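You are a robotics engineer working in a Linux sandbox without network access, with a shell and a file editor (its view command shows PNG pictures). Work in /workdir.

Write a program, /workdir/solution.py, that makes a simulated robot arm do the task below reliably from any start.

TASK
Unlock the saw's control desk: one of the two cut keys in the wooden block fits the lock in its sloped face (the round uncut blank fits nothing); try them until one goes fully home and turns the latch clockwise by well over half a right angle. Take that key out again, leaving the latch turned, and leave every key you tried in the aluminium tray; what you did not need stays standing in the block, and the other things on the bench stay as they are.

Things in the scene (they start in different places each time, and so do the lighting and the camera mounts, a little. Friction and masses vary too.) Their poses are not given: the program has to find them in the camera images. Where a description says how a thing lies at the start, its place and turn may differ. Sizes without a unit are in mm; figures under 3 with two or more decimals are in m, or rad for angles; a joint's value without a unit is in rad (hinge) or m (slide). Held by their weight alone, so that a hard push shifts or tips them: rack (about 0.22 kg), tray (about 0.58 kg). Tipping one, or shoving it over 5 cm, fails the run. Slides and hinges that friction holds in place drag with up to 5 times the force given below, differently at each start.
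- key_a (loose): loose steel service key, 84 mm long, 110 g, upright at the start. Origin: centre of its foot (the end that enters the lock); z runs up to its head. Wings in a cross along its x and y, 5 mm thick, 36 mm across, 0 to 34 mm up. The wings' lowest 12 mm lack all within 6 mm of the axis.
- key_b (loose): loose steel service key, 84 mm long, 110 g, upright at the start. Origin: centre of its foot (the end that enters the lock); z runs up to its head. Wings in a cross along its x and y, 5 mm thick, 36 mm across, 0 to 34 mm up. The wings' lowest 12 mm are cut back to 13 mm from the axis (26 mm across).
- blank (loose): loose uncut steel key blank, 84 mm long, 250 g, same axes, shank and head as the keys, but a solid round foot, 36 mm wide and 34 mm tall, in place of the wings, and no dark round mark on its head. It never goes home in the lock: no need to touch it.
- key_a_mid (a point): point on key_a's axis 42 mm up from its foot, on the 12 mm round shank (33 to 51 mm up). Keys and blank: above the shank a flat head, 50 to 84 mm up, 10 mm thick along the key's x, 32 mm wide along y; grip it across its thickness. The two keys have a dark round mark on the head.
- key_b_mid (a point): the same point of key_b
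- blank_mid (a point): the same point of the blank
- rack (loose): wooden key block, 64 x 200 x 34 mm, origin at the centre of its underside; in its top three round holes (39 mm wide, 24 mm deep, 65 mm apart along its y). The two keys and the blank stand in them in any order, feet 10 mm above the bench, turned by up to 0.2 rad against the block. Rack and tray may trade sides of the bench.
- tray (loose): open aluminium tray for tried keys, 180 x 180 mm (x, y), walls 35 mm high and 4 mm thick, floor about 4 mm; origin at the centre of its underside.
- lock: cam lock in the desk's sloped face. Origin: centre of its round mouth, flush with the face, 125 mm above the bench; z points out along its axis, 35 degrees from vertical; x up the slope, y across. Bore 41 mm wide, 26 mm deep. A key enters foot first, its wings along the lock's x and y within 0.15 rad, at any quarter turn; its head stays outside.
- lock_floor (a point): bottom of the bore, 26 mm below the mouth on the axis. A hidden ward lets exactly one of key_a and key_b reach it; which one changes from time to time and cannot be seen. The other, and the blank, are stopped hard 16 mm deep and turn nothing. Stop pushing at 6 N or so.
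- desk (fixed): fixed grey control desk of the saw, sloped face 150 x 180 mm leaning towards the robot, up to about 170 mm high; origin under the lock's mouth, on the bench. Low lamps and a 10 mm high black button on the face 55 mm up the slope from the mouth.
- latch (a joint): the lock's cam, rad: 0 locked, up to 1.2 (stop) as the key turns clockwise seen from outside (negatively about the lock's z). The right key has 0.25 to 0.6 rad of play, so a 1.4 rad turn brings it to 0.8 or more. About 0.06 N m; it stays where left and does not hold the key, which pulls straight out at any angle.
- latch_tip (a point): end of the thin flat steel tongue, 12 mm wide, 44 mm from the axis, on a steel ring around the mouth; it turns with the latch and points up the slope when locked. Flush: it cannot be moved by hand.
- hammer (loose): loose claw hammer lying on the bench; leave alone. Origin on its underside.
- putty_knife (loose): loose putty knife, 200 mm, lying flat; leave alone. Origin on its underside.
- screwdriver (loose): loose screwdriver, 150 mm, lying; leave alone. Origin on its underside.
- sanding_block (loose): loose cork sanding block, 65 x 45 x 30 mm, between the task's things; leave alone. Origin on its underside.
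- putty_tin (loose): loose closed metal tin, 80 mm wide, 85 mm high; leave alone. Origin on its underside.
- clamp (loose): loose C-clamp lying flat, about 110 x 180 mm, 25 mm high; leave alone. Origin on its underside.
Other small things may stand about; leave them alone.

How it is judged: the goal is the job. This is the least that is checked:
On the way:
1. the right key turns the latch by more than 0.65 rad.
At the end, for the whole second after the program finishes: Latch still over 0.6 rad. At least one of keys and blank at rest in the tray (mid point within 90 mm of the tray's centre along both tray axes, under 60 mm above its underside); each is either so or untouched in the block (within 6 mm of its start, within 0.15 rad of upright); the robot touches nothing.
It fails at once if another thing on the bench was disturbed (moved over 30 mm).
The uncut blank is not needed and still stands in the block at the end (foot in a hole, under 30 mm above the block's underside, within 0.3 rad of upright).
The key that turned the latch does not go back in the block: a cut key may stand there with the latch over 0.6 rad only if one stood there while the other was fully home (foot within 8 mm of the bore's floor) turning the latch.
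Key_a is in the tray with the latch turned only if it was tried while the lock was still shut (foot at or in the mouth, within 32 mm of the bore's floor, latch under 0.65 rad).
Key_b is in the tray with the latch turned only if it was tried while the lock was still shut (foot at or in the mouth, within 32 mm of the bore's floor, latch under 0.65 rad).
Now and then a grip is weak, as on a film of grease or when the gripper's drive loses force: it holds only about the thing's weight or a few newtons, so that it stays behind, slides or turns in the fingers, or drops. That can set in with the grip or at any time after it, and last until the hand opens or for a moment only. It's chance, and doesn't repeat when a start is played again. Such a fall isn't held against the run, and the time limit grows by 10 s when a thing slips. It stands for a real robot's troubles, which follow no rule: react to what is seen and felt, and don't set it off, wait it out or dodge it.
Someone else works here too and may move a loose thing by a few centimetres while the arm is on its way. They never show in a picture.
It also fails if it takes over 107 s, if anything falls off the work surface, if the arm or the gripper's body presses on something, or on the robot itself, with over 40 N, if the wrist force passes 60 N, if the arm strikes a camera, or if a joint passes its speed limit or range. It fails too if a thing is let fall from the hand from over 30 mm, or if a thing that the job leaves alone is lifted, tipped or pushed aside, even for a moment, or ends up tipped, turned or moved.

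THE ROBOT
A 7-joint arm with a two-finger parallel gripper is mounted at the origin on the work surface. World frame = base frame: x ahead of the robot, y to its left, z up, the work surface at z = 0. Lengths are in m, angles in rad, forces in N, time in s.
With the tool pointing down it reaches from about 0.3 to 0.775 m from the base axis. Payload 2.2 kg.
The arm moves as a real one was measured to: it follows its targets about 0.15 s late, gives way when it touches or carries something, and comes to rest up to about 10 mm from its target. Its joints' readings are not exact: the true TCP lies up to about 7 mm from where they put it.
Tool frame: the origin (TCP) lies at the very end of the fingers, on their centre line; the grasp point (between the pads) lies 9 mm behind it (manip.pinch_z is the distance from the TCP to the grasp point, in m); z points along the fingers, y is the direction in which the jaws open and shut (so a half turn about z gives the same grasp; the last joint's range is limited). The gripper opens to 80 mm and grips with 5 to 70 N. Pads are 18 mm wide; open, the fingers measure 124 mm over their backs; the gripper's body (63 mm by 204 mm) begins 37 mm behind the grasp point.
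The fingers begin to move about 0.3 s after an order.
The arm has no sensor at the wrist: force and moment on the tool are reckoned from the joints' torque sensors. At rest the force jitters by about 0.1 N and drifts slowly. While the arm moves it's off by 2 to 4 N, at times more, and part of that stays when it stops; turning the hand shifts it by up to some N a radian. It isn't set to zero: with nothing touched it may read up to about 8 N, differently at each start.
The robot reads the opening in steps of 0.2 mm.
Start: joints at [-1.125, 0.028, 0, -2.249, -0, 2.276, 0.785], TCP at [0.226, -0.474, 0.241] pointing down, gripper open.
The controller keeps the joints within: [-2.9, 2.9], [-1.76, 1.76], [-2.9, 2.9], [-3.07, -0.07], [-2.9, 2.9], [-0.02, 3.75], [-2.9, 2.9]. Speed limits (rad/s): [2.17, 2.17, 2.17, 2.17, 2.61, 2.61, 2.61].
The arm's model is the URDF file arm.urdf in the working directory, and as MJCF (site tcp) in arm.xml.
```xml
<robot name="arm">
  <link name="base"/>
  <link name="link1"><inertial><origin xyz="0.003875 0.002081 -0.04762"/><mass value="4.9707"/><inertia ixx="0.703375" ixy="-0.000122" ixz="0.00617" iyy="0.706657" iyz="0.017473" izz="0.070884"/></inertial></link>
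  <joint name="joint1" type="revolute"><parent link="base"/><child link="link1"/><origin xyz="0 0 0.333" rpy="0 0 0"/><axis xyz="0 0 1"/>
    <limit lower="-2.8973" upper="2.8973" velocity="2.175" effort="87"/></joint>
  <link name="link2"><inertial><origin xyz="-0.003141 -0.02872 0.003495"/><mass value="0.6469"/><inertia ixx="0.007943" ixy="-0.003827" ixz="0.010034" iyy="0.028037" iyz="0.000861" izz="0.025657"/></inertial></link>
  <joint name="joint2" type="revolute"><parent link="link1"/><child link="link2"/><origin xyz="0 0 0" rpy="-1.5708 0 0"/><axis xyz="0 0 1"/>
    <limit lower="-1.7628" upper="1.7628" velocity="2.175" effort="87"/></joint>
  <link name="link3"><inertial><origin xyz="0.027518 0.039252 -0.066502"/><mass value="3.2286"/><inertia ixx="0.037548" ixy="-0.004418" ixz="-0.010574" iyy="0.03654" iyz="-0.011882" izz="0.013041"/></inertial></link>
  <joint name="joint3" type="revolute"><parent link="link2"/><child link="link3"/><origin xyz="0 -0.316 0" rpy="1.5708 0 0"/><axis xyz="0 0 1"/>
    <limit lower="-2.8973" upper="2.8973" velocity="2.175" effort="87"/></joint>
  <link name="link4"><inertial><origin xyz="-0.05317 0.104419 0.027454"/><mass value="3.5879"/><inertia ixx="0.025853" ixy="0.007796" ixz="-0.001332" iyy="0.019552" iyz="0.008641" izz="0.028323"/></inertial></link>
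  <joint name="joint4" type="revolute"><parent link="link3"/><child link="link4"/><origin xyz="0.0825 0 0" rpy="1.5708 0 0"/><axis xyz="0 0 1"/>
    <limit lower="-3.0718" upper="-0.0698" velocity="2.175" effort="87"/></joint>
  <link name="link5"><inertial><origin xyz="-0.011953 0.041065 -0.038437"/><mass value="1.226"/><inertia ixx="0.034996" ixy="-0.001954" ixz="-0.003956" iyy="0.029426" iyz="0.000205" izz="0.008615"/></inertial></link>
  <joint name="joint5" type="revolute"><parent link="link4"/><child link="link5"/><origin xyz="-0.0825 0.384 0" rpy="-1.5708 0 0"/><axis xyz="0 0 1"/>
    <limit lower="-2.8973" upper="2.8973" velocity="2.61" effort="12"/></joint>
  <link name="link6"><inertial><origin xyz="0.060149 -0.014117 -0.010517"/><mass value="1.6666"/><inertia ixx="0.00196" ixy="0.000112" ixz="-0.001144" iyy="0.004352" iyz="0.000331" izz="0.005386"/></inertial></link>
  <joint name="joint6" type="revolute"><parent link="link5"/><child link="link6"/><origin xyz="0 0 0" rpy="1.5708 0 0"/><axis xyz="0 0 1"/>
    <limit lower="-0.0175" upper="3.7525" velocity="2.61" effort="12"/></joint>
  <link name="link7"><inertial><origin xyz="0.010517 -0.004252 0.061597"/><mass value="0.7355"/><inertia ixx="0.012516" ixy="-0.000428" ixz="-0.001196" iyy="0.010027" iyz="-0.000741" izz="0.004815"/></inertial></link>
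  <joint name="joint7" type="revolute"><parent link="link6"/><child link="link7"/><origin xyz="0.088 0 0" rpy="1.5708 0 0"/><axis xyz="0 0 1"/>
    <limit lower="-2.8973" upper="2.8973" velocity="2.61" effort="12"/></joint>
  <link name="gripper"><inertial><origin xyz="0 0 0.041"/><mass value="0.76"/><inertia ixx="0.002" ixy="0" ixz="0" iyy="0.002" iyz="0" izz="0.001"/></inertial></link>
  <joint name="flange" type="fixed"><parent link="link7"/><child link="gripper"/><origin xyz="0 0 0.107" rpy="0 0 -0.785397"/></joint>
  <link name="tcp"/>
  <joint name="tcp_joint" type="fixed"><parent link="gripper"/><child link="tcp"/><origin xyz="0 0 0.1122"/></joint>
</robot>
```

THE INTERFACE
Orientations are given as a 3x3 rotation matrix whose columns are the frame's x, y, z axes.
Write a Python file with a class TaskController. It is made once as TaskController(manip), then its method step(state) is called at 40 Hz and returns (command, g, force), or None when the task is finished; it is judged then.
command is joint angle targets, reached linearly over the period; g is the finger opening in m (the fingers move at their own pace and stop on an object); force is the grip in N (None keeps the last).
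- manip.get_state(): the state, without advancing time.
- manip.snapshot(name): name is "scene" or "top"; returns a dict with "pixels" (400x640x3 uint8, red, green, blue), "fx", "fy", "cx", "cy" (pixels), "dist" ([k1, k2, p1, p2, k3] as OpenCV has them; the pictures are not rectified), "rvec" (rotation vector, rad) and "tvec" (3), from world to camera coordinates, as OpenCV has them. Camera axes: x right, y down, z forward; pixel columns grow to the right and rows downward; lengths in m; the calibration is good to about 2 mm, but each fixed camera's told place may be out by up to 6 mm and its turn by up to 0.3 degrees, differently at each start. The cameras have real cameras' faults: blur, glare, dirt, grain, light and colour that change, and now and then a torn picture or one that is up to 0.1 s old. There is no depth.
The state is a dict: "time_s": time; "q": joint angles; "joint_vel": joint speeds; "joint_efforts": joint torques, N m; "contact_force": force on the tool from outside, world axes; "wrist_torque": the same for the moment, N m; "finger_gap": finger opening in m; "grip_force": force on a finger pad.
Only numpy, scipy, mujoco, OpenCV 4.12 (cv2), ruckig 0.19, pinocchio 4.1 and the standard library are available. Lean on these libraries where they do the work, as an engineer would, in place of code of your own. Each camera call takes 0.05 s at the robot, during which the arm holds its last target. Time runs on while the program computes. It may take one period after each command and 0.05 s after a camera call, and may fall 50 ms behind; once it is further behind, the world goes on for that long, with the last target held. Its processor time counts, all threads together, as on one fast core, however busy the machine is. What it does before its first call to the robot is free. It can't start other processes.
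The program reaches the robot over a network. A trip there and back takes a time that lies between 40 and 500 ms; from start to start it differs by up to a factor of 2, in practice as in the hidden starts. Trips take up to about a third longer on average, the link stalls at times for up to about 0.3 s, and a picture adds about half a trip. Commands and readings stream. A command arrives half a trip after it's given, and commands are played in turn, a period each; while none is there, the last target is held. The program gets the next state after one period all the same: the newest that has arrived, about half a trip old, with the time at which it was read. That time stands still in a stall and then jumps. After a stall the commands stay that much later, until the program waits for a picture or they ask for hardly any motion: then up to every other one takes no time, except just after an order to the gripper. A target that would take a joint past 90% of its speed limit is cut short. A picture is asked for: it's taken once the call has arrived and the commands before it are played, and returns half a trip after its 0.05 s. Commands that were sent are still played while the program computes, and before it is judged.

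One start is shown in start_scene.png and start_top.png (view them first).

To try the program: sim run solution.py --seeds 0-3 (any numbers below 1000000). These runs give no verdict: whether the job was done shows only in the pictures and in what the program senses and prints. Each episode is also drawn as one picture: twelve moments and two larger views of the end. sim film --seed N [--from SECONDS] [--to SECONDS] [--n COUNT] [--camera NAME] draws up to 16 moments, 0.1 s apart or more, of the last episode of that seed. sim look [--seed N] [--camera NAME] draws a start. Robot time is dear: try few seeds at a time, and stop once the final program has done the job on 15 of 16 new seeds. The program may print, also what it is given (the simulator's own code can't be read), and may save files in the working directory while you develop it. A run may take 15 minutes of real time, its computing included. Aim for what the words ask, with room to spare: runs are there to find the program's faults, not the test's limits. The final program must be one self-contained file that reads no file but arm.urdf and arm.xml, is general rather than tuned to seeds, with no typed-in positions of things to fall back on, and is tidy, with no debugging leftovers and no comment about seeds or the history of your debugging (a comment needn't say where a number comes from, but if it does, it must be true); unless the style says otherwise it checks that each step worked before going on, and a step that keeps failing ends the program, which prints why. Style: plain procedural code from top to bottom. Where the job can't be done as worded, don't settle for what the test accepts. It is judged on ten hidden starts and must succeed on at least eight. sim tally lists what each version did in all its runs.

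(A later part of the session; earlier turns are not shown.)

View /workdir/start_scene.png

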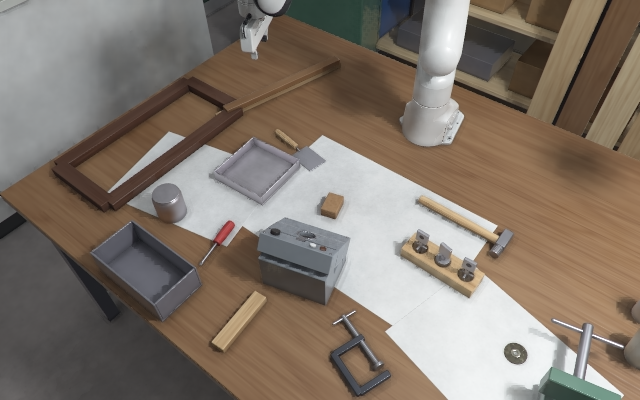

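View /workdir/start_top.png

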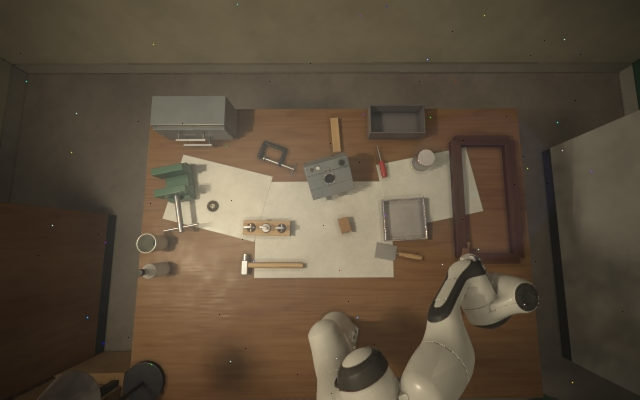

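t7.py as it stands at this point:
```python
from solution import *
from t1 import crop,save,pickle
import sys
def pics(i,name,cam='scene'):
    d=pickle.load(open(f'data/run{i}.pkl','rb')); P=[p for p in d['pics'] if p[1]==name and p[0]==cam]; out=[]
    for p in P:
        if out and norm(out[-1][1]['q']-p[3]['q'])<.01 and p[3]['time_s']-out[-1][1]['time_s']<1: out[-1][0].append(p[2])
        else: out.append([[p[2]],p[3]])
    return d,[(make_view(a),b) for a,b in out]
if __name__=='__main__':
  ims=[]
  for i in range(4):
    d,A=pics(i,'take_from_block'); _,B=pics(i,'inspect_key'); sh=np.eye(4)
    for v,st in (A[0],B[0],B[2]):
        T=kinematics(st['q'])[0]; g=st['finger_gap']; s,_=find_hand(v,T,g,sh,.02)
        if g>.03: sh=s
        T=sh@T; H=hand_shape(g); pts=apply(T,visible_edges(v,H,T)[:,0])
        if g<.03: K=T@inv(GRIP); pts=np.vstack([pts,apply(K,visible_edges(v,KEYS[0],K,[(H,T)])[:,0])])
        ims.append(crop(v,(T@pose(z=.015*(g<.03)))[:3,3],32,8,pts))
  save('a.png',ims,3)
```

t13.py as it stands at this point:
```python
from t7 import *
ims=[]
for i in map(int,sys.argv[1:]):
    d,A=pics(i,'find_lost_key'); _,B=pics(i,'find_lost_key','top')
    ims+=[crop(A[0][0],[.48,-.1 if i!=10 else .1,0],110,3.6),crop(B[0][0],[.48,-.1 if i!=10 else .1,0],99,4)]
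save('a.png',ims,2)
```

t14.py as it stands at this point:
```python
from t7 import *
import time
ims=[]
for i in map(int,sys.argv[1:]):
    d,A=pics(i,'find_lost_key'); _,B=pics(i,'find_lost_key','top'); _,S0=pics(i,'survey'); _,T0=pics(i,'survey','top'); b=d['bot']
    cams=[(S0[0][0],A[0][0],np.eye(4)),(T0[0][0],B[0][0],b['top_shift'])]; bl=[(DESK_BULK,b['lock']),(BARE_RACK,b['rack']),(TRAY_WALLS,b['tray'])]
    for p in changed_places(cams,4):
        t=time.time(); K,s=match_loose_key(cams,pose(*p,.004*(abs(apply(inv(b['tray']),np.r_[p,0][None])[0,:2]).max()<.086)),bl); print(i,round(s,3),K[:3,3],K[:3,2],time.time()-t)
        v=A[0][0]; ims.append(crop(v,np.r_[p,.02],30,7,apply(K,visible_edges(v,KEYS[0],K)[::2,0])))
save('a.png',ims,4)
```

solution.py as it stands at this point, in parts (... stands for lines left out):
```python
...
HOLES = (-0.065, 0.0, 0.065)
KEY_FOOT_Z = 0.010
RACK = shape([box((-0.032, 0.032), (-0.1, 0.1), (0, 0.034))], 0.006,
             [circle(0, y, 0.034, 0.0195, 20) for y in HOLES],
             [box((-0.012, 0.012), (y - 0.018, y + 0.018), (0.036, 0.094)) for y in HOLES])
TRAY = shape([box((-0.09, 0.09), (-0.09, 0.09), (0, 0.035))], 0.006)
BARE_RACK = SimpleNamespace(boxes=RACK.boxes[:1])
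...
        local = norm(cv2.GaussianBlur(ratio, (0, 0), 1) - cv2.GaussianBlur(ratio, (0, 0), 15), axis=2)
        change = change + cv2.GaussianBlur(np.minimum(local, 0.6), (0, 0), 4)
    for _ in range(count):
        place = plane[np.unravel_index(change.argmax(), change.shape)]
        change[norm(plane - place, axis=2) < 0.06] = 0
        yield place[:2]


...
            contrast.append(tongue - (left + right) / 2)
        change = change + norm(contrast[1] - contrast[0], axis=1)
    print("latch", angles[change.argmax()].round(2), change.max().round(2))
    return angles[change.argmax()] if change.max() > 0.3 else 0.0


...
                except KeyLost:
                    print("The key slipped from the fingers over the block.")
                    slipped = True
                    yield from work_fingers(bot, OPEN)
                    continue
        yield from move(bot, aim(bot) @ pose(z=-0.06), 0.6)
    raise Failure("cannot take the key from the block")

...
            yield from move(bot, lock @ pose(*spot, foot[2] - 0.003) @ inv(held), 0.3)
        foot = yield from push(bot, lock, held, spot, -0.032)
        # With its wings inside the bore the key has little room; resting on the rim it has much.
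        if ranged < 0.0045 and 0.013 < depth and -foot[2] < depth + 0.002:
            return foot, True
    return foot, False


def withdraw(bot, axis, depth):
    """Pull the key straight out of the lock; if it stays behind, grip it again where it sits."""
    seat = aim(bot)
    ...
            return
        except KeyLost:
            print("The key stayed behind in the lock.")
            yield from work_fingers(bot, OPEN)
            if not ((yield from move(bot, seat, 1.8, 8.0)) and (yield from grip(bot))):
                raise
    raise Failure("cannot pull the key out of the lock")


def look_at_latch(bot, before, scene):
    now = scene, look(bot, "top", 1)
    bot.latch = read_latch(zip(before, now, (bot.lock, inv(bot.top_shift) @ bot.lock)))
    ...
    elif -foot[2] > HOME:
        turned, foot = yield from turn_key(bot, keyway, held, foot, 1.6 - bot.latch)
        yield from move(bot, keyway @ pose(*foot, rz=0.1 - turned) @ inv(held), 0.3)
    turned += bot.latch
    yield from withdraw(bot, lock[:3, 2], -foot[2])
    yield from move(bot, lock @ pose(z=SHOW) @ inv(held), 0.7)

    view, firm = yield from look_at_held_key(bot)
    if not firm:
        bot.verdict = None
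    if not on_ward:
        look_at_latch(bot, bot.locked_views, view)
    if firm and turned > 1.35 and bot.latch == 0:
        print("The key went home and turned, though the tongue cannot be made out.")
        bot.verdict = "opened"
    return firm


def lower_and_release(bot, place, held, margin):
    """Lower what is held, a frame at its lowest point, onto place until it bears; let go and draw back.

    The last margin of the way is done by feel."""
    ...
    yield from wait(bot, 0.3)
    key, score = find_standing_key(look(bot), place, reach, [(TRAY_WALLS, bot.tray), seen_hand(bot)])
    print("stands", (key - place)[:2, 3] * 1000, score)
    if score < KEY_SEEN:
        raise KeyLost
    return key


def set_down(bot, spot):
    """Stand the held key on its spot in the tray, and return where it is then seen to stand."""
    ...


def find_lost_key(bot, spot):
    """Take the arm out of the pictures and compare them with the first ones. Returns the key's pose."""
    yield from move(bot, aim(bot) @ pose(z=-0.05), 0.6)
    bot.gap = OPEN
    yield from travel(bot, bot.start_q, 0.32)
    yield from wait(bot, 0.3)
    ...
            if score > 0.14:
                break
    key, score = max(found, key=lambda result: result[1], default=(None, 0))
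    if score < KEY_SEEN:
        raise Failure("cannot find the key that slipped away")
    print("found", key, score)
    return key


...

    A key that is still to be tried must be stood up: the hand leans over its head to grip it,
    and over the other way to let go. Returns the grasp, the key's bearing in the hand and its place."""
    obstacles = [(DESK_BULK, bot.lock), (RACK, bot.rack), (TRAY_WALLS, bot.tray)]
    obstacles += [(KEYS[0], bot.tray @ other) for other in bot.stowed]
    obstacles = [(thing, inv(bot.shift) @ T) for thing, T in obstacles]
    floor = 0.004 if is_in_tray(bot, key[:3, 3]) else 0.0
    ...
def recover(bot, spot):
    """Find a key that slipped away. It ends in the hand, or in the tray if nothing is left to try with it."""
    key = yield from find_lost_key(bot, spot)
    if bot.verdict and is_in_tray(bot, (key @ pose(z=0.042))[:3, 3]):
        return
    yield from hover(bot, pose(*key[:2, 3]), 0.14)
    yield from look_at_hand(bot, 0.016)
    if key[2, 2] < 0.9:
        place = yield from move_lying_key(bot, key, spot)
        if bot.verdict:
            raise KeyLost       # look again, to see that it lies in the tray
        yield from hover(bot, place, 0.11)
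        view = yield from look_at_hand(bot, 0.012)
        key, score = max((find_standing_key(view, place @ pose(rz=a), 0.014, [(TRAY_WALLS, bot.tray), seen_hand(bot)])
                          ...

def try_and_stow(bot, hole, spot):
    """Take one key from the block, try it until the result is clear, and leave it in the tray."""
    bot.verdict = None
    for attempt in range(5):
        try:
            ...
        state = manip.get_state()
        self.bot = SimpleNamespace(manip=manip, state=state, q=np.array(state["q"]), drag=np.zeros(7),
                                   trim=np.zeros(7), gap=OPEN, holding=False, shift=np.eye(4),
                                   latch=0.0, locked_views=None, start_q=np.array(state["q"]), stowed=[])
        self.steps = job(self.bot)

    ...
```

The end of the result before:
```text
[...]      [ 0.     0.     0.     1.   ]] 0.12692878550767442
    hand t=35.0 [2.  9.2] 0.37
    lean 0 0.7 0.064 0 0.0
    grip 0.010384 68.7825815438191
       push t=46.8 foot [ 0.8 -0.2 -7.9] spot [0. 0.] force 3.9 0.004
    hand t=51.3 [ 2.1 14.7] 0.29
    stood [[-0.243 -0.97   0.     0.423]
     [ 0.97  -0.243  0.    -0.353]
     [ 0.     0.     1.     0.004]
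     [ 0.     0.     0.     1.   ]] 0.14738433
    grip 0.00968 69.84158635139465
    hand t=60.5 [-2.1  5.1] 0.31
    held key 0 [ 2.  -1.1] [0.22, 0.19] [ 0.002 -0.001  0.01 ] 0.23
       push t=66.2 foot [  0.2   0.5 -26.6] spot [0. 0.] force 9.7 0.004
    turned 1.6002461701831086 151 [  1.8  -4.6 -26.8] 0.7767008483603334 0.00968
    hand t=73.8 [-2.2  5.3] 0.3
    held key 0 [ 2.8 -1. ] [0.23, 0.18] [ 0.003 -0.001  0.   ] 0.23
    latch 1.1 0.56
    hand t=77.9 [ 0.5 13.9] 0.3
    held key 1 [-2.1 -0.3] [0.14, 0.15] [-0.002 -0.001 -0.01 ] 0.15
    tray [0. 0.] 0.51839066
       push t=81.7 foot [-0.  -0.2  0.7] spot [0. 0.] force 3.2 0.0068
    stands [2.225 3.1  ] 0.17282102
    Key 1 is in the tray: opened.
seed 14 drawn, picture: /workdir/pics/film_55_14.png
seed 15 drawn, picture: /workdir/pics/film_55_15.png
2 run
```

```bash
cd /workdir; cat > t13.py <<'E'
from t7 import *
ims=[]
for i,P in ((9,[.55,0,0]),(10,[.46,.2,0]),(14,[.58,-.14,0]),(15,[.36,-.09,0]),(11,[.45,-.32,0])):
    d,A=pics(i,'find_lost_key'); _,B=pics(i,'find_lost_key','top')
    ims+=[crop(A[-1][0],P,70,3),crop(B[-1][0],P,42,5)]
save('a.png',ims,4)
E
python t13.py; python t14.py 15 >/dev/null; cp a.png b.png; python t13.py
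```

View /workdir/a.png

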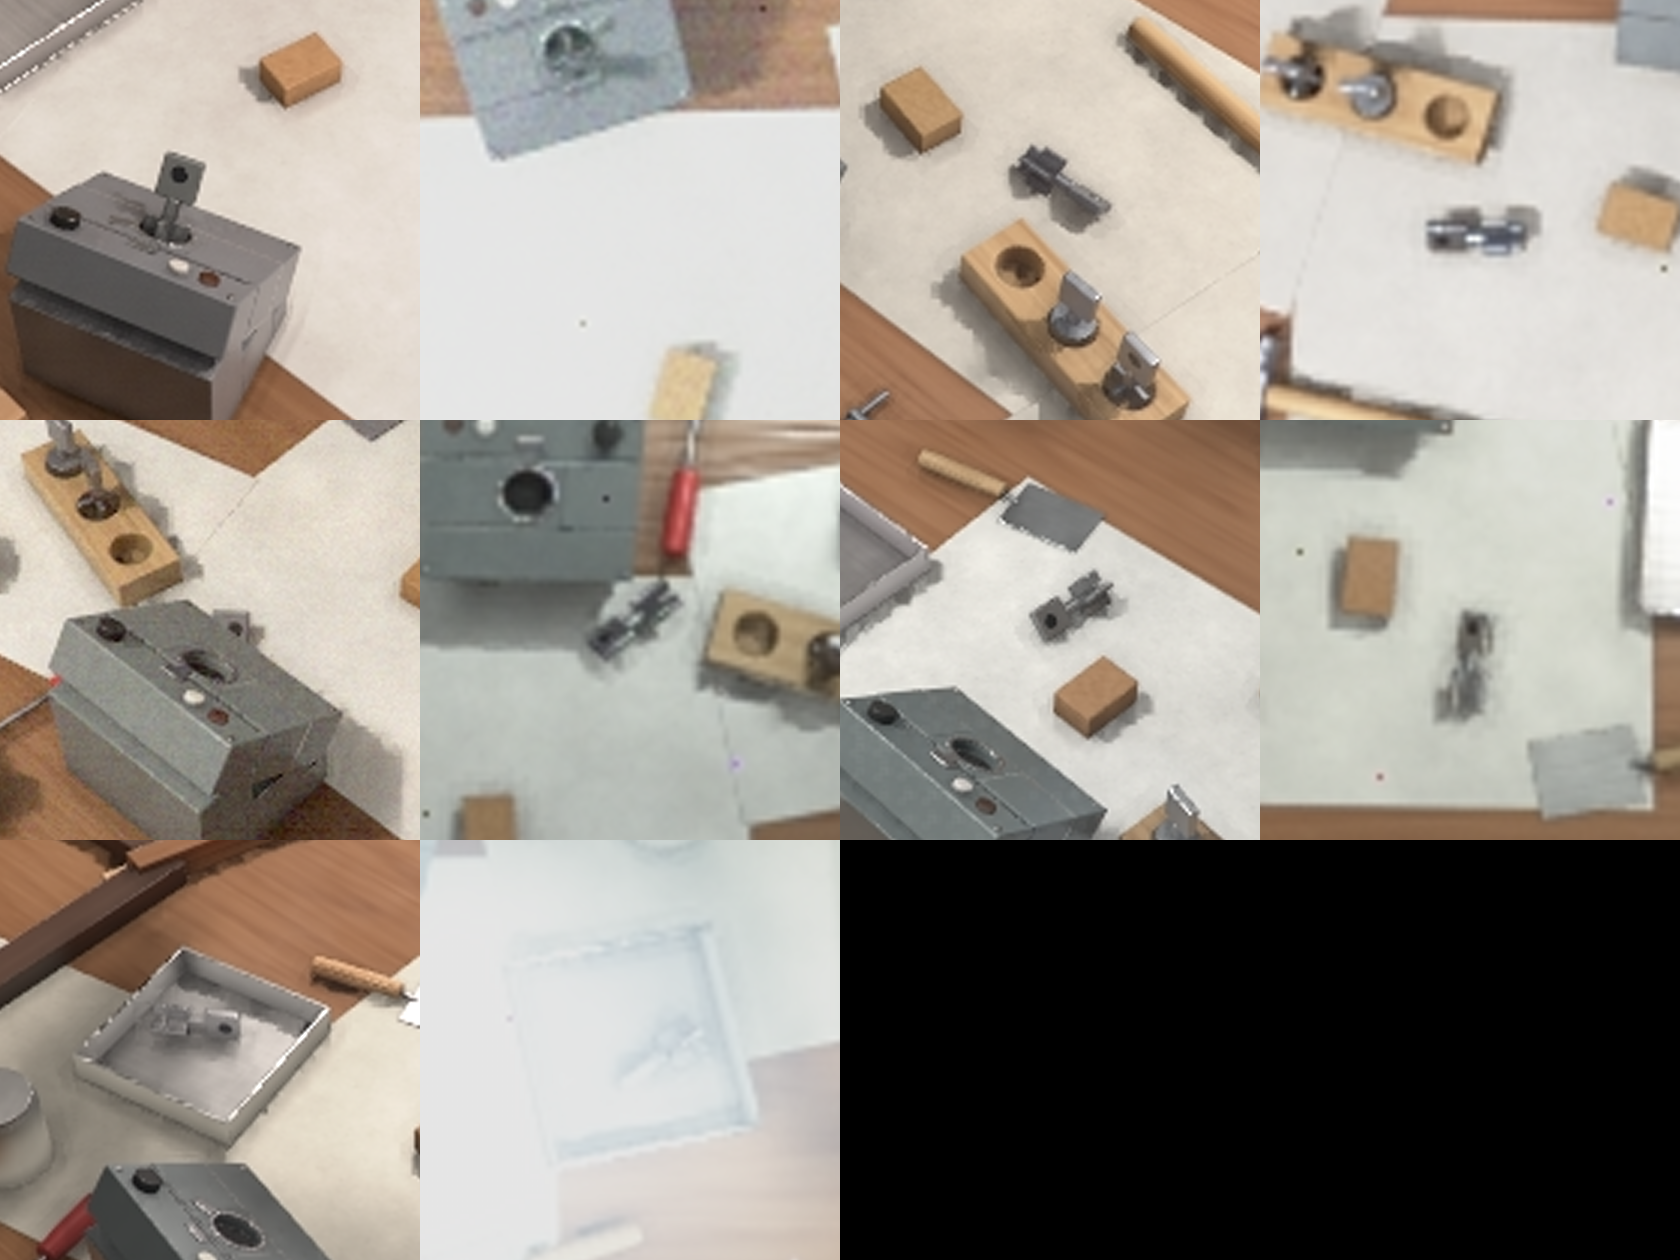

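```bash
cd /workdir; python - <<'E'
import re
s=open('part_geo.py').read()
s=s.replace('''        place = plane[np.unravel_index(change.argmax(), change.shape)]
        change[norm(plane - place, axis=2) < 0.06] = 0
        yield place[:2]''','''        near = norm(plane - plane[np.unravel_index(change.argmax(), change.shape)], axis=2) < 0.08
        weights = np.maximum(change[near] - 0.5 * change.max(), 1e-9)
        change[near] = 0
        yield weights @ plane[near][:, :2] / weights.sum()''').replace("change.max() > 0.3 else","change.max() > 0.22 else")
s=s.replace("""             [circle(0, y, 0.034, 0.0195, 20) for y in HOLES],
             [box((-0.012, 0.012), (y - 0.018, y + 0.018), (0.036, 0.094)) for y in HOLES])""","""             [circle(0, y, 0.034, 0.0195, 20) for y in HOLES],
             [box((-0.012, 0.012), (y - 0.018, y + 0.018), (0.036, 0.094)) for y in HOLES])""")
open('part_geo.py','w').write(s)

s=open('part_job.py').read()
a=s.index('def withdraw'); b=s.index('def look_at_latch')
s=s[:a]+'''def withdraw(bot, clear, show):
    """Pull the key straight out of the lock, by clear, and go on to show. If it stays behind, grip it again."""
    seat = aim(bot)
    for _ in range(3):
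        try:
            yield from move(bot, clear @ seat, 1.0)
            yield from move(bot, show, 0.7)
            return
        except KeyLost:
            print("The key stayed behind in the lock.")
            yield from work_fingers(bot, OPEN)
            yield from move(bot, clear @ clear @ seat, 0.7)
            if not ((yield from move(bot, seat, 2.5, 8.0)) and (yield from grip(bot))):
                raise
    raise Failure("cannot pull the key out of the lock")


'''+s[b:]
a=s.index("    turned += bot.latch"); b=s.index("def lower_and_release")
s=s[:a]+'''    turned += bot.latch
    yield from withdraw(bot, pose(*lock[:3, 2] * (0.008 - foot[2])), lock @ pose(z=SHOW) @ inv(held))

    view, firm = yield from look_at_held_key(bot)
    if not firm:
        bot.verdict = None
    if not on_ward:
        look_at_latch(bot, bot.locked_views, view)
    print(f"The key went {-1000 * foot[2]:.0f} mm deep and turned {turned:.2f} rad; the latch shows {bot.latch:.2f} rad.")
    unmoved = firm and abs(bot.held[2, 3] - held[2, 3]) < 0.003
    if bot.latch == 0 and unmoved and -foot[2] > 0.0225 and turned > 1.35:
        print("The tongue cannot be made out, but the key was home and turned without slipping.")
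        bot.verdict = "opened"
    return firm


'''+s[b:]
s=s.replace("ranged < 0.0045 and 0.013 < depth and -foot[2] < depth + 0.002:","ranged < 0.0045 and 0.013 < depth < 0.019 and -foot[2] < depth + 0.002:")
s=s.replace("obstacles = [(DESK_BULK, bot.lock), (RACK, bot.rack), (TRAY_WALLS, bot.tray)]\n","obstacles = [(DESK_BULK, bot.lock), (BARE_RACK, bot.rack), (TRAY_WALLS, bot.tray)]\n    obstacles += [(KEYS[0], bot.rack @ pose(0, hole, KEY_FOOT_Z)) for hole in HOLES if hole not in bot.emptied]\n")
s=s.replace("    bot.verdict = None\n    for attempt","    bot.verdict, bot.let_go = None, False\n    bot.emptied.append(hole)\n    for attempt").replace("stowed=[])","stowed=[], emptied=[])")
s=s.replace('''    yield from work_fingers(bot, OPEN)
    yield from move(bot, pose(z=0.1) @ aim(bot), 0.8)''','''    yield from work_fingers(bot, OPEN)
    bot.let_go = bool(bot.verdict)
    yield from move(bot, pose(z=0.1) @ aim(bot), 0.8)''')
s=s.replace('''    if score < KEY_SEEN:
        raise Failure("cannot find the key that slipped away")
    print("found", key, score)
    return key
''','''    if key is not None and bot.verdict and is_in_tray(bot, (key @ pose(z=0.042))[:3, 3]) and score > KEY_SEEN / 2:
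        return None
    if bot.let_go and score < 0.14:
        print("The key was let go on the tray's floor and is not seen anywhere else.")
        return None
    if score < KEY_SEEN:
        raise Failure("cannot find the key that slipped away")
    return key
''').replace('''compare them with the first ones. Returns the key's pose."""''','''compare them with the first ones.

    Returns the key's pose, or None if it has been tried and is in the tray."""''').replace('''    if bot.verdict and is_in_tray(bot, (key @ pose(z=0.042))[:3, 3]):
        return
''','''    if key is None:
        return
''')
s=s.replace('''            raise KeyLost       # look again, to see that it lies in the tray
''','''            return (yield from recover(bot, spot))
''')
open('part_job.py','w').write(s)
# strip development prints
for f in ('part_geo.py','part_arm.py','part_job.py'):
    s=open(f).read()
    s=re.sub(r'^ *print\(f?"(   |held key|latch"|loose|grip"|turned"|survey|hand t=|rack|slip\?|tray"|stands|lean|stood).*\n','',s,flags=re.M)
    open(f,'w').write(s)
E
cat part_geo.py part_arm.py part_job.py > solution.py; sed -n '/^# -* the arm/,$p' solution.py; awk 'length>120' solution.py
```

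```text
# ---------------------------------------------------------------- the arm

PERIOD = 0.025
MODEL = mujoco.MjModel.from_xml_path(os.path.join(os.path.dirname(os.path.abspath(__file__)), "arm.xml"))
DATA = mujoco.MjData(MODEL)
LOWER, UPPER = MODEL.jnt_range.T + [[0.1], [-0.1]]
SPEED = 0.65 * np.array([2.17, 2.17, 2.17, 2.17, 2.61, 2.61, 2.61])
# The arm behaves as springs on the joints and on the tool that pull against dry friction and
# against a share of its weight. The figures are fitted to recorded motions.
JOINT_SPRING = np.diag([40.0, 30, 50, 25, 35, 25, 10])
TOOL_SPRING = np.diag([800.0, 800, 800, 14, 14, 14])
FRICTION, FRICTION_PER_LOAD = np.array([0.93, 0.92, 0.71, 0.38, 0.99, 0.82, 0.32]), 0.013
TORQUE_BIAS, BIAS_PER_LOAD = np.array([0, -0.53, 0, 0.51, 0, 0.1, 0]), -0.032
HAND_WEIGHT, KEY_WEIGHT = 2.6, 1.1
GRIP_FORCE, OPEN = 70.0, 0.06


class Failure(Exception):
    """A step that cannot be done; ends the program."""


class KeyLost(Exception):
    """The fingers have closed on nothing."""


def kinematics(q):
    DATA.qpos[:] = q
    mujoco.mj_kinematics(MODEL, DATA)
    mujoco.mj_comPos(MODEL, DATA)
    T, J = np.eye(4), np.zeros((6, 7))
    T[:3, :3], T[:3, 3] = DATA.site_xmat[0].reshape(3, 3), DATA.site_xpos[0]
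    mujoco.mj_jacSite(MODEL, DATA, J[:3], J[3:], 0)
    return T, J


def twist_between(A, B):
    return np.r_[B[:3, 3] - A[:3, 3], cv2.Rodrigues(B[:3, :3] @ A[:3, :3].T)[0].ravel()]


def solve_ik(goal, q, rounds=3, hold_elbow=False):
    for _ in range(rounds):
        T, J = kinematics(q)
        if hold_elbow:
            J[:, 2] = 0
        step = J.T @ np.linalg.solve(J @ J.T + 1e-4 * np.eye(6), twist_between(T, goal))
        q = q + step / max(1, 4 * np.abs(step).max())
    return q


def joints_for(goal, elbow, wrist_near, wrist_max=2.6):
    """Joints for the goal or its half turn about the fingers, whichever keeps the last joint near wrist_near."""
    heading = np.arctan2(goal[1, 3], goal[0, 3])
    seed = np.array([heading - elbow, 0.5, elbow, -2.1, -1.2 * elbow, 2.5, 0.0])
    seed[6] += twist_between(np.eye(4), inv(kinematics(seed)[0]) @ goal)[5]
    q = solve_ik(goal, seed, 40, hold_elbow=True)
    wrists = q[6] + np.pi * np.arange(-2, 3)
    wrists = wrists[(wrists > -2.6) & (wrists < wrist_max)]
    error = norm(twist_between(kinematics(q)[0], goal))
    q[6] = wrists[np.abs(wrists - wrist_near).argmin()]
    if error > 1e-3 or (q < LOWER).any() or (q > UPPER).any():
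        raise Failure(f"cannot reach {goal[:3, 3].round(3)}")
    return q


def same_side(bot, goal):
    """The tool goal or its half turn about the fingers, whichever is nearer to the present pose."""
    return goal if goal[:3, 0] @ aim(bot)[:3, 0] > 0 else goal @ pose(rz=np.pi)


def aim(bot):
    return kinematics(bot.q)[0]


def tool(bot):
    return kinematics(bot.state["q"])[0]


def tick(bot, q=None):
    """One period on the way to joints q, with the target led by what friction and weight hold back."""
    if q is not None:
        change = q - bot.q
        bot.drag += (np.sign(change) - bot.drag) * np.minimum(np.abs(change) / 0.0015, 0.35)
        bot.q = q
    J = kinematics(bot.q)[1]
    load = np.zeros(7)
    mujoco.mj_comVel(MODEL, DATA)
    mujoco.mj_rne(MODEL, DATA, 0, load)
    torque = (0.92 * bot.drag * (FRICTION + FRICTION_PER_LOAD * np.abs(load)) + TORQUE_BIAS
              + BIAS_PER_LOAD * load + J[2] * (HAND_WEIGHT + KEY_WEIGHT * bot.holding))
    lead = np.linalg.solve(JOINT_SPRING + J.T @ TOOL_SPRING @ J, torque)
    yield bot.q + lead + bot.trim
    if bot.holding and bot.state["finger_gap"] < 0.004:
        bot.holding = False
        raise KeyLost


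def wait(bot, seconds):
    for _ in range(round(seconds / PERIOD)):
        yield from tick(bot)


def ramp(seconds):
    t = np.linspace(0, 1, max(2, round(seconds / PERIOD)) + 1)[1:]
    return t * t * (3 - 2 * t)


def travel(bot, goal, clear=0.28):
    """A move in joint space, arched so that the TCP passes the middle at least at height clear."""
    start, trim = bot.q, bot.trim
    middle = (start + goal) / 2
    T = kinematics(middle)[0]
    arch = solve_ik(pose(z=max(0, clear - T[2, 3])) @ T, middle, 10, hold_elbow=True) - middle
    seconds = max(0.8, 1.5 * ((np.abs(goal - start) + 2 * np.abs(arch)) / SPEED).max())
    for s in ramp(seconds):
        bot.trim = trim * (1 - s)
        yield from tick(bot, start + s * (goal - start) + 4 * s * (1 - s) * arch)


def between(A, B, share):
    twist, T = share * twist_between(A, B), A.copy()
    T[:3, 3] += twist[:3]
    T[:3, :3] = cv2.Rodrigues(twist[3:])[0] @ A[:3, :3]
    return T


def move(bot, goal, seconds, limit=np.inf):
    """A straight move of the tool. Stops and returns False if the force changes by more than limit."""
    start, rest = aim(bot), np.array(bot.state["contact_force"])
    for s in ramp(max(seconds, 1.5 * norm(twist_between(start, goal)[3:]) / SPEED[6])):
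        yield from tick(bot, solve_ik(between(start, goal, s), bot.q))
        if norm(bot.state["contact_force"] - rest) > limit:
            return False
    return True


def passage(q, waypoints, obstacles):
    """The joints after straight moves from q through the waypoints, or None if out of reach or blocked."""
    hand = np.array([*itertools.product((-0.009, 0.009), (-0.038, 0.038), (0, -0.03)),
                     *itertools.product((-0.02, 0.02), np.linspace(-0.102, 0.102, 9), (-0.046, -0.08, -0.115)),
                     *itertools.product((-0.05, 0, 0.05), (-0.05, 0, 0.05), (-0.13, -0.2, -0.27))])
    for goal in waypoints:
        start = kinematics(q)[0]
        for share in np.linspace(0.1, 1, 10):
            T = between(start, goal, share)
            before, q = q, solve_ik(T, q, 5)
            if (norm(twist_between(kinematics(q)[0], T)) > 0.003 or np.abs(q - before).max() > 0.45
                    or (q < LOWER).any() or (q > UPPER).any()):
                return None
            for thing, place in obstacles:
                points = apply(inv(place) @ T, hand)
                if any(((points > low - 0.006) & (points < high + 0.006)).all(1).any() for low, high in thing.boxes):
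                    return None
    return q


def has_stalled(bot, track, value, span, tolerance):
    """Add a reading to the track, and tell whether it has stayed within tolerance for the last span seconds."""
    now = bot.state["time_s"]
    track.append((now, value))
    earlier = [v for t, v in track if t < now - span]
    return bool(earlier) and norm(value - earlier[-1]) < tolerance


def come_to_rest(bot):
    """Wait until the readings, which lag behind the commands, show the hand standing still."""
    track = []
    for count in range(80):
        yield from tick(bot)
        if has_stalled(bot, track, tool(bot)[:3, 3], 0.12, 0.0003) and count >= 13:
            return


def settle(bot, rounds=2):
    """Come to rest, and trim the target until the tool is where it is meant to be."""
    yield from come_to_rest(bot)
    for _ in range(rounds):
        if norm((tool(bot) - aim(bot))[:3, 3]) < 0.0015:
            break
        bot.trim = np.clip(bot.trim + bot.q - bot.state["q"], -0.03, 0.03)
        yield from wait(bot, 0.45)


def look(bot, camera="scene", shots=2):
    view = make_view([bot.manip.snapshot(camera) for _ in range(shots)])
    bot.state = bot.manip.get_state()
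    return view


def work_fingers(bot, gap):
    """Order an opening and wait until the fingers have moved and stopped."""
    before, track = bot.state["finger_gap"], []
    bot.holding, bot.gap = False, gap
    for _ in range(90):
        yield from tick(bot)
        now = bot.state["finger_gap"]
        stalled = has_stalled(bot, track, now, 0.15, 0.0005)
        if abs(now - gap) < 0.002 or (stalled and abs(now - before) > 0.003):
            break
    return now


def grip(bot, widest=0.013):
    """Close the fingers. True if they firmly hold something no wider than widest; else they open again."""
    opening = bot.gap
    gap = yield from work_fingers(bot, 0.0)
    bot.holding = 0.008 < gap < widest and bot.state["grip_force"] > GRIP_FORCE / 2
    bot.held = inv(GRIP)
    if not bot.holding:
        yield from work_fingers(bot, opening)
    return bot.holding


def foot_in(bot, frame, held):
    return (inv(frame) @ tool(bot) @ held)[:3, 3]


def steer_foot(bot, frame, held, x, y, z, turn=0.0):
    yield from tick(bot, solve_ik(frame @ pose(x, y, z, rz=turn) @ inv(held), bot.q))


def push(bot, frame, held, spot, end):
    """Move the held key's foot down the frame's z at spot (x, y) until it is stopped or gets to end.

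    The target never leads the foot by much, so that the arm's own spring limits the force."""
    level = (inv(frame) @ aim(bot) @ held)[2, 3]
    lead, track = 0.004, []
    for count in range(400):
        foot = foot_in(bot, frame, held)
        force = (bot.state["contact_force"] - bot.rest) @ frame[:3, 2]
        if foot[2] < end:
            break
        if has_stalled(bot, track, foot[2], 0.2, 0.0003) and count > 20:
            if force > 3.0 or lead > 0.009:
                break
            lead += 0.0002
        if foot[2] > 0.002:
            aside = frame[:3, :2] @ (spot - foot[:2])
            bot.trim = bot.trim + 1.3 * PERIOD * np.linalg.pinv(kinematics(bot.q)[1])[:, :3] @ aside
        level = max(level - 0.02 * PERIOD, min(level, foot[2] - lead))
        yield from steer_foot(bot, frame, held, *spot, level)
    return foot


def feel_around(bot, frame, held, spot, pitch, radius):
    """Slide the lightly pressed foot round spot in a widening spiral that gives way to the walls it meets.

    Returns the best spot to push at next, whether the foot sank there, and how far it could range."""
    top = foot_in(bot, frame, held)[2]
    centre, angle, r, track = np.array(spot), 0.0, 0.0, []
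    while angle < 2 * np.pi * (radius / pitch + 0.9):
        angle += PERIOD * min(6.0, 0.024 / max(r, 1e-6))
        r = min(radius, 0.002 * angle, 0.001 + pitch * angle / (2 * np.pi))
        foot = foot_in(bot, frame, held)
        if foot[2] < top - 0.002:
            return foot[:2], True, np.inf
        track.append(foot[:2])
        force = (bot.state["contact_force"] - bot.rest) @ frame[:3, :2]
        centre += 0.001 * PERIOD * force * max(0, 1 - 2.0 / (norm(force) + 1e-9))
        yield from steer_foot(bot, frame, held, *(centre + r * np.array([np.cos(angle), np.sin(angle)])), top - 0.004)
    middle, ranged = cv2.minEnclosingCircle(np.float32(track) * 1000)
    return np.array(middle) / 1000, False, ranged / 1000


def turn_key(bot, lock, held, foot, most):
    """Turn clockwise: briskly while the latch's stop is out of reach, then on with little lead until it is met.

    The aim follows the foot, so that the bore guides the key. Returns the angle turned and the foot's place."""
    centre, track = foot[:2].copy(), []
    brisk = (most - 0.2) * ramp(1.7)
    for count in range(len(brisk) + 110):
        now = inv(lock) @ tool(bot) @ held
        turned = -yaw_of(now)
        if count < len(brisk):
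            angle = brisk[count]
        else:
            angle = max(angle, min(angle + 0.4 * PERIOD, turned + 0.06))
            if turned > most or (has_stalled(bot, track, turned, 0.25, 0.005) and len(track) > 20):
                break
        centre += 1.5 * PERIOD * (now[:2, 3] - centre)
        yield from steer_foot(bot, lock, held, *centre, foot[2] - 0.0025, -angle)
    return turned, now[:3, 3]


# ---------------------------------------------------------------- the job
# Poses of things are kept as the scene camera sees them; bot.shift takes the arm's poses there.

BENCH_CENTRE, BENCH_REACH = (0.55, 0.0), (0.25, 0.45)
TRAY_SPOTS = (pose(-0.038, -0.038, 0.004), pose(0.038, 0.038, 0.004))
SHOW = 0.06             # height of the key's foot over the lock's mouth when it is looked at
HOME = 0.0205           # a foot deeper than this has passed the ward
LATCH_OPEN = 0.72
KEY_SEEN = 0.09         # least edge support for a key


def survey(bot):
    """Find the desk, the block and the tray. Returns the holes of the two cut keys."""
    for _ in range(3):
        scene, top = look(bot, "scene", 3), look(bot, "top", 2)
        desk, desk_score = fit_on_bench(scene, DESK, search_bench([scene, top], DESK, BENCH_CENTRE, BENCH_REACH))
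        rack, rack_score = fit_on_bench(scene, RACK, search_bench([scene, top], RACK, BENCH_CENTRE, BENCH_REACH))
        tray, tray_score = fit_on_bench(top, TRAY, search_bench([top, scene], TRAY, BENCH_CENTRE, BENCH_REACH))
        likeness = blank_likeness(scene, rack) + blank_likeness(top, fit_on_bench(top, RACK, rack, 0.018)[0])
        order = np.argsort(likeness)
        if min(desk_score, rack_score) > 0.25 and tray_score > 0.18 and likeness[order[2]] > likeness[order[1]] + 0.25:
            break
    else:
        raise Failure("cannot make out the desk, the tray and the block with its blank")
    bot.top_shift = pose(*(desk - fit_on_bench(top, DESK, desk, 0.018)[0])[:2, 3])
    bot.lock, bot.rack, bot.tray = desk @ DESK_TO_LOCK, rack, bot.top_shift @ tray
    bot.tray_outline = outline(scene, bot.tray, 0.11, 0.025)
    bot.first_views = scene, top
    return [HOLES[i] for i in order[:2]]


def refind(view, thing, T, blockers=()):
    """Find a thing again that someone may have moved by a few centimetres."""
    stayed = fit_on_bench(view, thing, T, 0.006, blockers)
    moved = fit_on_bench(view, thing, search_bench([view], thing, T[:2, 3], (0.07, 0.07)), 0.006, blockers)
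    return moved if moved[1] > 1.1 * stayed[1] else stayed


def seen_hand(bot):
    return hand_shape(bot.state["finger_gap"]), bot.shift @ tool(bot)


def look_at_hand(bot, reach):
    """Stand still, take a picture, and correct bot.shift by where the hand shows in it."""
    for _ in range(3):
        yield from come_to_rest(bot)
        view = look(bot)
        hand, T = seen_hand(bot)
        key = [(KEYS[0], T @ inv(GRIP))] if bot.holding else []
        shift, score = fit_shift(view, hand, lambda x, y: pose(x, y) @ T, reach, key)
        if score > 0.15:
            bot.shift = pose(*shift) @ bot.shift
            return view
    print("The hand cannot be made out; keeping its last correction.")
    return view


def differs(held, expected):
    change = twist_between(expected, held)
    return norm(change[:3]) > 0.009 or norm(change[3:]) > 0.14


def look_at_held_key(bot):
    """Update bot.held, the key's pose in the hand. Returns the picture, and whether the grip has held firm.

    A surprise counts only if it shows clearly, and in a second picture too."""
    firm = False
    for _ in range(2):
        view = yield from look_at_hand(bot, 0.012)
        held, score = find_held_key(view, bot.shift @ tool(bot), bot.state["finger_gap"])
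        firm = score > KEY_SEEN and not differs(held, bot.held)
        if firm:
            break
    if firm or score > 0.16:
        bot.held = held
    return view, firm and bot.state["grip_force"] > GRIP_FORCE / 2


def hover(bot, T, height):
    """Go above T with the jaws askew to the camera's line of sight, so that the hand does not hide its pads."""
< truncated lines 364-395 >
..., hole, KEY_FOOT_Z)
        if slipped and find_standing_key(view, key, 0.002, [(BARE_RACK, rack), seen_hand(bot)])[1] < 0.07:
            raise KeyLost
        if (yield from reach_around(bot, key)):
            rack, new_score = fit_on_bench(look(bot, shots=1), RACK, rack, 0.012, [seen_hand(bot)])
            if new_score > 0.5 * score and norm((rack - bot.rack)[:2, 3]) < 0.004 and (yield from grip(bot)):
                try:
                    yield from lift(bot)
                    return
                except KeyLost:
                    print("The key slipped from the fingers over the block.")
                    slipped = True
                    yield from work_fingers(bot, OPEN)
                    continue
        yield from move(bot, aim(bot) @ pose(z=-0.06), 0.6)
    raise Failure("cannot take the key from the block")


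def take_standing(bot, key):
    """Lift a key that stands free, the open hand being above it. Raises KeyLost if it is not there."""
    if not ((yield from reach_around(bot, key)) and (yield from grip(bot))):
        raise KeyLost
    yield from lift(bot)


def insert(bot, lock, held):
    """Push the key into the lock, feeling for the way where it is stopped.

    Returns where its foot ends up, and whether that is against the ward."""
    yield from move(bot, lock @ pose(z=0.011) @ inv(held), 0.7)
    yield from wait(bot, 0.35)
    bot.rest = np.array(bot.state["contact_force"])
    spot = np.zeros(2)
    foot = yield from push(bot, lock, held, spot, -0.032)
    for _ in range(4):
        depth = -foot[2]
        if depth > HOME:
            break
        pitch, radius = (0.003, 0.011) if depth < 0.008 else (0.007, 0.0065)
        spot, sank, ranged = yield from feel_around(bot, lock, held, spot, pitch, radius)
        if not sank:
            yield from move(bot, lock @ pose(*spot, foot[2] - 0.003) @ inv(held), 0.3)
        foot = yield from push(bot, lock, held, spot, -0.032)
        # With its wings inside the bore the key has little room; resting on the rim it has much.
        if ranged < 0.0045 and 0.013 < depth < 0.019 and -foot[2] < depth + 0.002:
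            return foot, True
    return foot, False


def withdraw(bot, clear, show):
    """Pull the key straight out of the lock, by clear, and go on to show. If it stays behind, grip it again."""
    seat = aim(bot)
    for _ in range(3):
        try:
            yield from move(bot, clear @ seat, 1.0)
            yield from move(bot, show, 0.7)
            return
        except KeyLost:
            print("The key stayed behind in the lock.")
            yield from work_fingers(bot, OPEN)
            yield from move(bot, clear @ clear @ seat, 0.7)
            if not ((yield from move(bot, seat, 2.5, 8.0)) and (yield from grip(bot))):
                raise
    raise Failure("cannot pull the key out of the lock")


def look_at_latch(bot, before, scene):
    now = scene, look(bot, "top", 1)
    bot.latch = read_latch(zip(before, now, (bot.lock, inv(bot.top_shift) @ bot.lock)))
    if bot.latch > LATCH_OPEN:
        bot.verdict = "opened"


def try_key(bot):
    """Try the held key, and set bot.verdict if the result is clear. Returns False if the key slipped in the hand."""
    # Straight ahead the wrist would be near a singularity, so the elbow swings out.
    elbow = 1.2 if yaw_of(bot.lock) < np.arctan2(bot.lock[1, 3], bot.lock[0, 3]) else -1.2
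    square = bot.lock @ pose(rz=np.pi / 2)      # jaws across the slope: the camera sees the key between them
    at_mouth = joints_for(inv(bot.shift) @ square @ GRIP, elbow, -0.8, 0.4)
    show = solve_ik(kinematics(at_mouth)[0] @ pose(z=-SHOW), at_mouth, 10)
    yield from travel(bot, show, 0.28 if np.abs(show - bot.q).max() > 0.3 else 0.0)
    view, firm = yield from look_at_held_key(bot)
    held = bot.held
    if not firm or differs(held, inv(GRIP)):
        return False
    bot.locked_views = bot.locked_views or (view, look(bot, "top", 1))

    lock = inv(bot.shift) @ square
    if (aim(bot) @ held)[:3, 0] @ lock[:3, 0] < 0:
        lock = lock @ pose(rz=np.pi)
    keyway = lock @ pose(rz=-bot.latch)
    foot, on_ward = yield from insert(bot, keyway, held)
    turned = 0.0
    if on_ward:
        bot.verdict = "wrong"
    elif -foot[2] > HOME:
        turned, foot = yield from turn_key(bot, keyway, held, foot, 1.6 - bot.latch)
        yield from move(bot, keyway @ pose(*foot, rz=0.1 - turned) @ inv(held), 0.3)
    turned += bot.latch
    yield from withdraw(bot, pose(*lock[:3, 2] * (0.008 - foot[2])), lock @ pose(z=SHOW) @ inv(held))

    view, firm = yield from look_at_held_key(bot)
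    if not firm:
        bot.verdict = None
    if not on_ward:
        look_at_latch(bot, bot.locked_views, view)
    print(f"The key went {-1000 * foot[2]:.0f} mm deep and turned {turned:.2f} rad; the latch shows {bot.latch:.2f} rad.")
    unmoved = firm and abs(bot.held[2, 3] - held[2, 3]) < 0.003
    if bot.latch == 0 and unmoved and -foot[2] > 0.0225 and turned > 1.35:
        print("The tongue cannot be made out, but the key was home and turned without slipping.")
        bot.verdict = "opened"
    return firm


def lower_and_release(bot, place, held, margin):
    """Lower what is held, a frame at its lowest point, onto place until it bears; let go and draw back.

    The last margin of the way is done by feel."""
    yield from move(bot, place @ pose(z=margin + 0.03) @ inv(held), 0.7)
    yield from move(bot, place @ pose(z=margin) @ inv(held), 0.9)
    yield from wait(bot, 0.35)
    bot.rest = np.array(bot.state["contact_force"])
    foot = yield from push(bot, place, held, np.zeros(2), -0.035)
    yield from move(bot, place @ pose(*foot) @ inv(held), 0.1)
    yield from work_fingers(bot, OPEN)
    bot.let_go = bool(bot.verdict)
    yield from move(bot, pose(z=0.1) @ aim(bot), 0.8)


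def see_standing(bot, place, reach):
    """Where a key that was stood on place in the tray is seen to stand. Raises KeyLost if it does not."""
    yield from wait(bot, 0.3)
    key, score = find_standing_key(look(bot), place, reach, [(TRAY_WALLS, bot.tray), seen_hand(bot)])
    if score < KEY_SEEN:
        raise KeyLost
    return key


def set_down(bot, spot):
    """Stand the held key on its spot in the tray, and return where it is then seen to stand."""
    yield from hover(bot, bot.tray @ spot, 0.11)
    view, firm = yield from look_at_held_key(bot)
    tray, score = refind(view, bot.tray_outline, bot.tray, [seen_hand(bot)])
    if score < 0.12:
        raise Failure("cannot find the tray again")
    bot.tray = tray
    place = pose(*(tray @ spot)[:3, 3], rz=yaw_of(aim(bot) @ bot.held))
    margin = 0.008 if firm and not differs(bot.held, inv(GRIP)) else 0.025
    yield from lower_and_release(bot, inv(bot.shift) @ place, bot.held, margin)
    return (yield from see_standing(bot, place, 0.014))


def is_in_tray(bot, point):
    return np.abs(apply(inv(bot.tray), point[None])[0, :2]).max() < 0.086


def find_lost_key(bot, spot):
    """Take the arm out of the pictures and compare them with the first ones.

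    Returns the key's pose, or None if it has been tried and is in the tray."""
    yield from move(bot, aim(bot) @ pose(z=-0.05), 0.6)
    bot.gap = OPEN
    yield from travel(bot, bot.start_q, 0.32)
    yield from wait(bot, 0.3)
    scene, top = look(bot), look(bot, "top")
    bot.rack, bot.tray = refind(scene, RACK, bot.rack)[0], refind(scene, bot.tray_outline, bot.tray)[0]
    if bot.locked_views and not bot.verdict:
        look_at_latch(bot, bot.first_views, scene)
    cameras = list(zip(bot.first_views, (scene, top), (np.eye(4), bot.top_shift)))
    blockers = [(DESK_BULK, bot.lock), (BARE_RACK, bot.rack), (TRAY_WALLS, bot.tray)]
    places = [place for place in changed_places(cameras, 5)
              if (np.abs(apply(inv(bot.rack), np.r_[place, 0][None])[0, :2]) > (0.04, 0.11)).any()]
    places.insert(1, (bot.tray @ spot)[:2, 3])
    found = []
    for place in places:
        floor = pose(*place, 0.004 if is_in_tray(bot, np.r_[place, 0]) else 0.0)
        key, score = match_loose_key(cameras, floor, blockers)
        if all(norm((key - bot.tray @ other)[:2, 3]) > 0.02 or key[2, 2] < 0.9 for other in bot.stowed):
            found.append((key, score))
            if score > 0.14:
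                break
    key, score = max(found, key=lambda result: result[1], default=(None, 0))
    if key is not None and bot.verdict and is_in_tray(bot, (key @ pose(z=0.042))[:3, 3]) and score > KEY_SEEN / 2:
        return None
    if bot.let_go and score < 0.14:
        print("The key was let go on the tray's floor and is not seen anywhere else.")
        return None
    if score < KEY_SEEN:
        raise Failure("cannot find the key that slipped away")
    return key


def plan_lying_grasp(bot, key, spot):
    """Choose a grasp of a fallen key, and a turn for it on its spot in the tray, that the hand has room for.

    A key that is still to be tried must be stood up: the hand leans over its head to grip it,
    and over the other way to let go. Returns the grasp, the key's bearing in the hand and its place."""
    obstacles = [(DESK_BULK, bot.lock), (BARE_RACK, bot.rack), (TRAY_WALLS, bot.tray)]
    obstacles += [(KEYS[0], bot.rack @ pose(0, hole, KEY_FOOT_Z)) for hole in HOLES if hole not in bot.emptied]
    obstacles += [(KEYS[0], bot.tray @ other) for other in bot.stowed]
    obstacles = [(thing, inv(bot.shift) @ T) for thing, T in obstacles]
    floor = 0.004 if is_in_tray(bot, key[:3, 3]) else 0.0
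    heading = np.arctan2(key[1, 2], key[0, 2])
    target = (inv(bot.shift) @ bot.tray @ spot @ pose(*(-0.4 * spot[:2, 3] * bool(bot.verdict))))[:3, 3]
    ends, leans = ((0.064, 0.02), (0.0, 0.35, -0.35)) if bot.verdict else ((0.064,), (0.7, 0.5, 0.3))
    for skew, lean, end, flip in itertools.product((0, 0.35, -0.35), leans, ends, (0, np.pi)):
        under = pose(*(inv(bot.shift) @ key @ pose(z=end))[:2, 3], floor, rz=heading + skew)
        grasp = under @ pose(z=0.0135, ry=lean) @ pose(rx=np.pi) @ pose(z=PINCH, rz=flip)
        bearing = pose(x=0.042 - end) if bot.verdict else pose(z=0.0135, ry=np.pi / 2 + 0.1) @ pose(z=-end)
        held = inv(grasp) @ under @ bearing
        lifted = passage(bot.q, [pose(z=0.08) @ grasp, grasp, pose(z=0.24) @ grasp], obstacles)
        for turn in sorted(np.arange(-5, 6) * 0.5, key=abs) if lifted is not None else ():
            place = pose(*target, rz=heading + turn)
            if passage(lifted, [place @ pose(z=0.15) @ inv(held), place @ inv(held)], obstacles) is not None:
                return grasp, held, place
    raise Failure("the fallen key lies where the hand cannot get at it")


def move_lying_key(bot, key, spot):
    """Carry a fallen key to its spot in the tray, and return the place where it was let go."""
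    grasp, held, place = plan_lying_grasp(bot, key, spot)
    bot.gap = 0.05
    yield from move(bot, pose(z=0.08) @ grasp, 1.2)
    yield from move(bot, pose(z=0.02) @ grasp, 0.8)
    yield from move(bot, grasp, 1.0, 10.0)
    yield from come_to_rest(bot)
    if not (yield from grip(bot, 0.04)):
        raise KeyLost
    yield from move(bot, pose(z=0.24) @ grasp, 1.1)
    yield from move(bot, place @ pose(z=0.15) @ inv(held), 2.4)
    yield from lower_and_release(bot, place, held, 0.014)
    return bot.shift @ place


def recover(bot, spot):
    """Find a key that slipped away. It ends in the hand, or in the tray if nothing is left to try with it."""
    key = yield from find_lost_key(bot, spot)
    if key is None:
        return
    yield from hover(bot, pose(*key[:2, 3]), 0.14)
    yield from look_at_hand(bot, 0.016)
    if key[2, 2] < 0.9:
        place = yield from move_lying_key(bot, key, spot)
        if bot.verdict:
            return (yield from recover(bot, spot))
        yield from hover(bot, place, 0.11)
        view = yield from look_at_hand(bot, 0.012)
        key, score = max((find_standing_key(view, place @ pose(rz=a), 0.014, [(TRAY_WALLS, bot.tray), seen_hand(bot)])
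                          for a in np.arange(5) * np.pi / 5), key=lambda result: result[1])
        if score < KEY_SEEN:
            raise KeyLost
    yield from take_standing(bot, key)


def try_and_stow(bot, hole, spot):
    """Take one key from the block, try it until the result is clear, and leave it in the tray."""
    bot.verdict, bot.let_go = None, False
    bot.emptied.append(hole)
    for attempt in range(5):
        try:
            if attempt == 0:
                yield from take_from_block(bot, hole)
            elif not bot.holding:
                yield from recover(bot, spot)
                if not bot.holding:
                    return
            if not bot.verdict and (yield from try_key(bot)) and not bot.verdict:
                print("The key did not go in or turn as it should; trying it again.")
                continue
            key = yield from set_down(bot, spot)
            if bot.verdict:
                return
            print("The key slipped in the fingers; gripping it afresh.")
            yield from take_standing(bot, key)
        except KeyLost:
            print("The key is not where it should be; looking for it.")
    raise Failure("the key could not be tried and stowed")


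def job(bot):
    holes = survey(bot)
    for hole, spot in zip(holes, TRAY_SPOTS):
        yield from try_and_stow(bot, hole, spot)
        bot.stowed.append(spot)
        print(f"Key {len(bot.stowed)} is in the tray: {bot.verdict}.")
        if bot.verdict == "opened":
            return
    raise Failure("neither key opened the lock")


class TaskController:
    def __init__(self, manip):
        state = manip.get_state()
        self.bot = SimpleNamespace(manip=manip, state=state, q=np.array(state["q"]), drag=np.zeros(7),
                                   trim=np.zeros(7), gap=OPEN, holding=False, shift=np.eye(4),
                                   latch=0.0, locked_views=None, start_q=np.array(state["q"]), stowed=[], emptied=[])
        self.steps = job(self.bot)

    def step(self, state):
        self.bot.state = state
        try:
            return next(self.steps), self.bot.gap, GRIP_FORCE
        except StopIteration:
            return None
        except Failure as failure:
            print("Stopped:", failure)
            return None
    plane = np.stack(np.meshgrid(np.arange(0.25, 0.85, 0.004), np.arange(-0.55, 0.55, 0.004), 0.015, indexing="ij"), -1)[:, :, 0]
                edges = visible_edges(now, key, seen[len(seen) // 2], [(b, inv(shift) @ T) for b, T in blockers])[::stride]
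                    support.append(edge_support(now, edges, seen) - 0.7 * np.maximum(edge_support(before, edges, seen), 0))
                along, across = (np.maximum(support @ k / max(k.sum(), 60 / stride), 0) for k in (lengthwise, ~lengthwise))
    print(f"The key went {-1000 * foot[2]:.0f} mm deep and turned {turned:.2f} rad; the latch shows {bot.latch:.2f} rad.")
```

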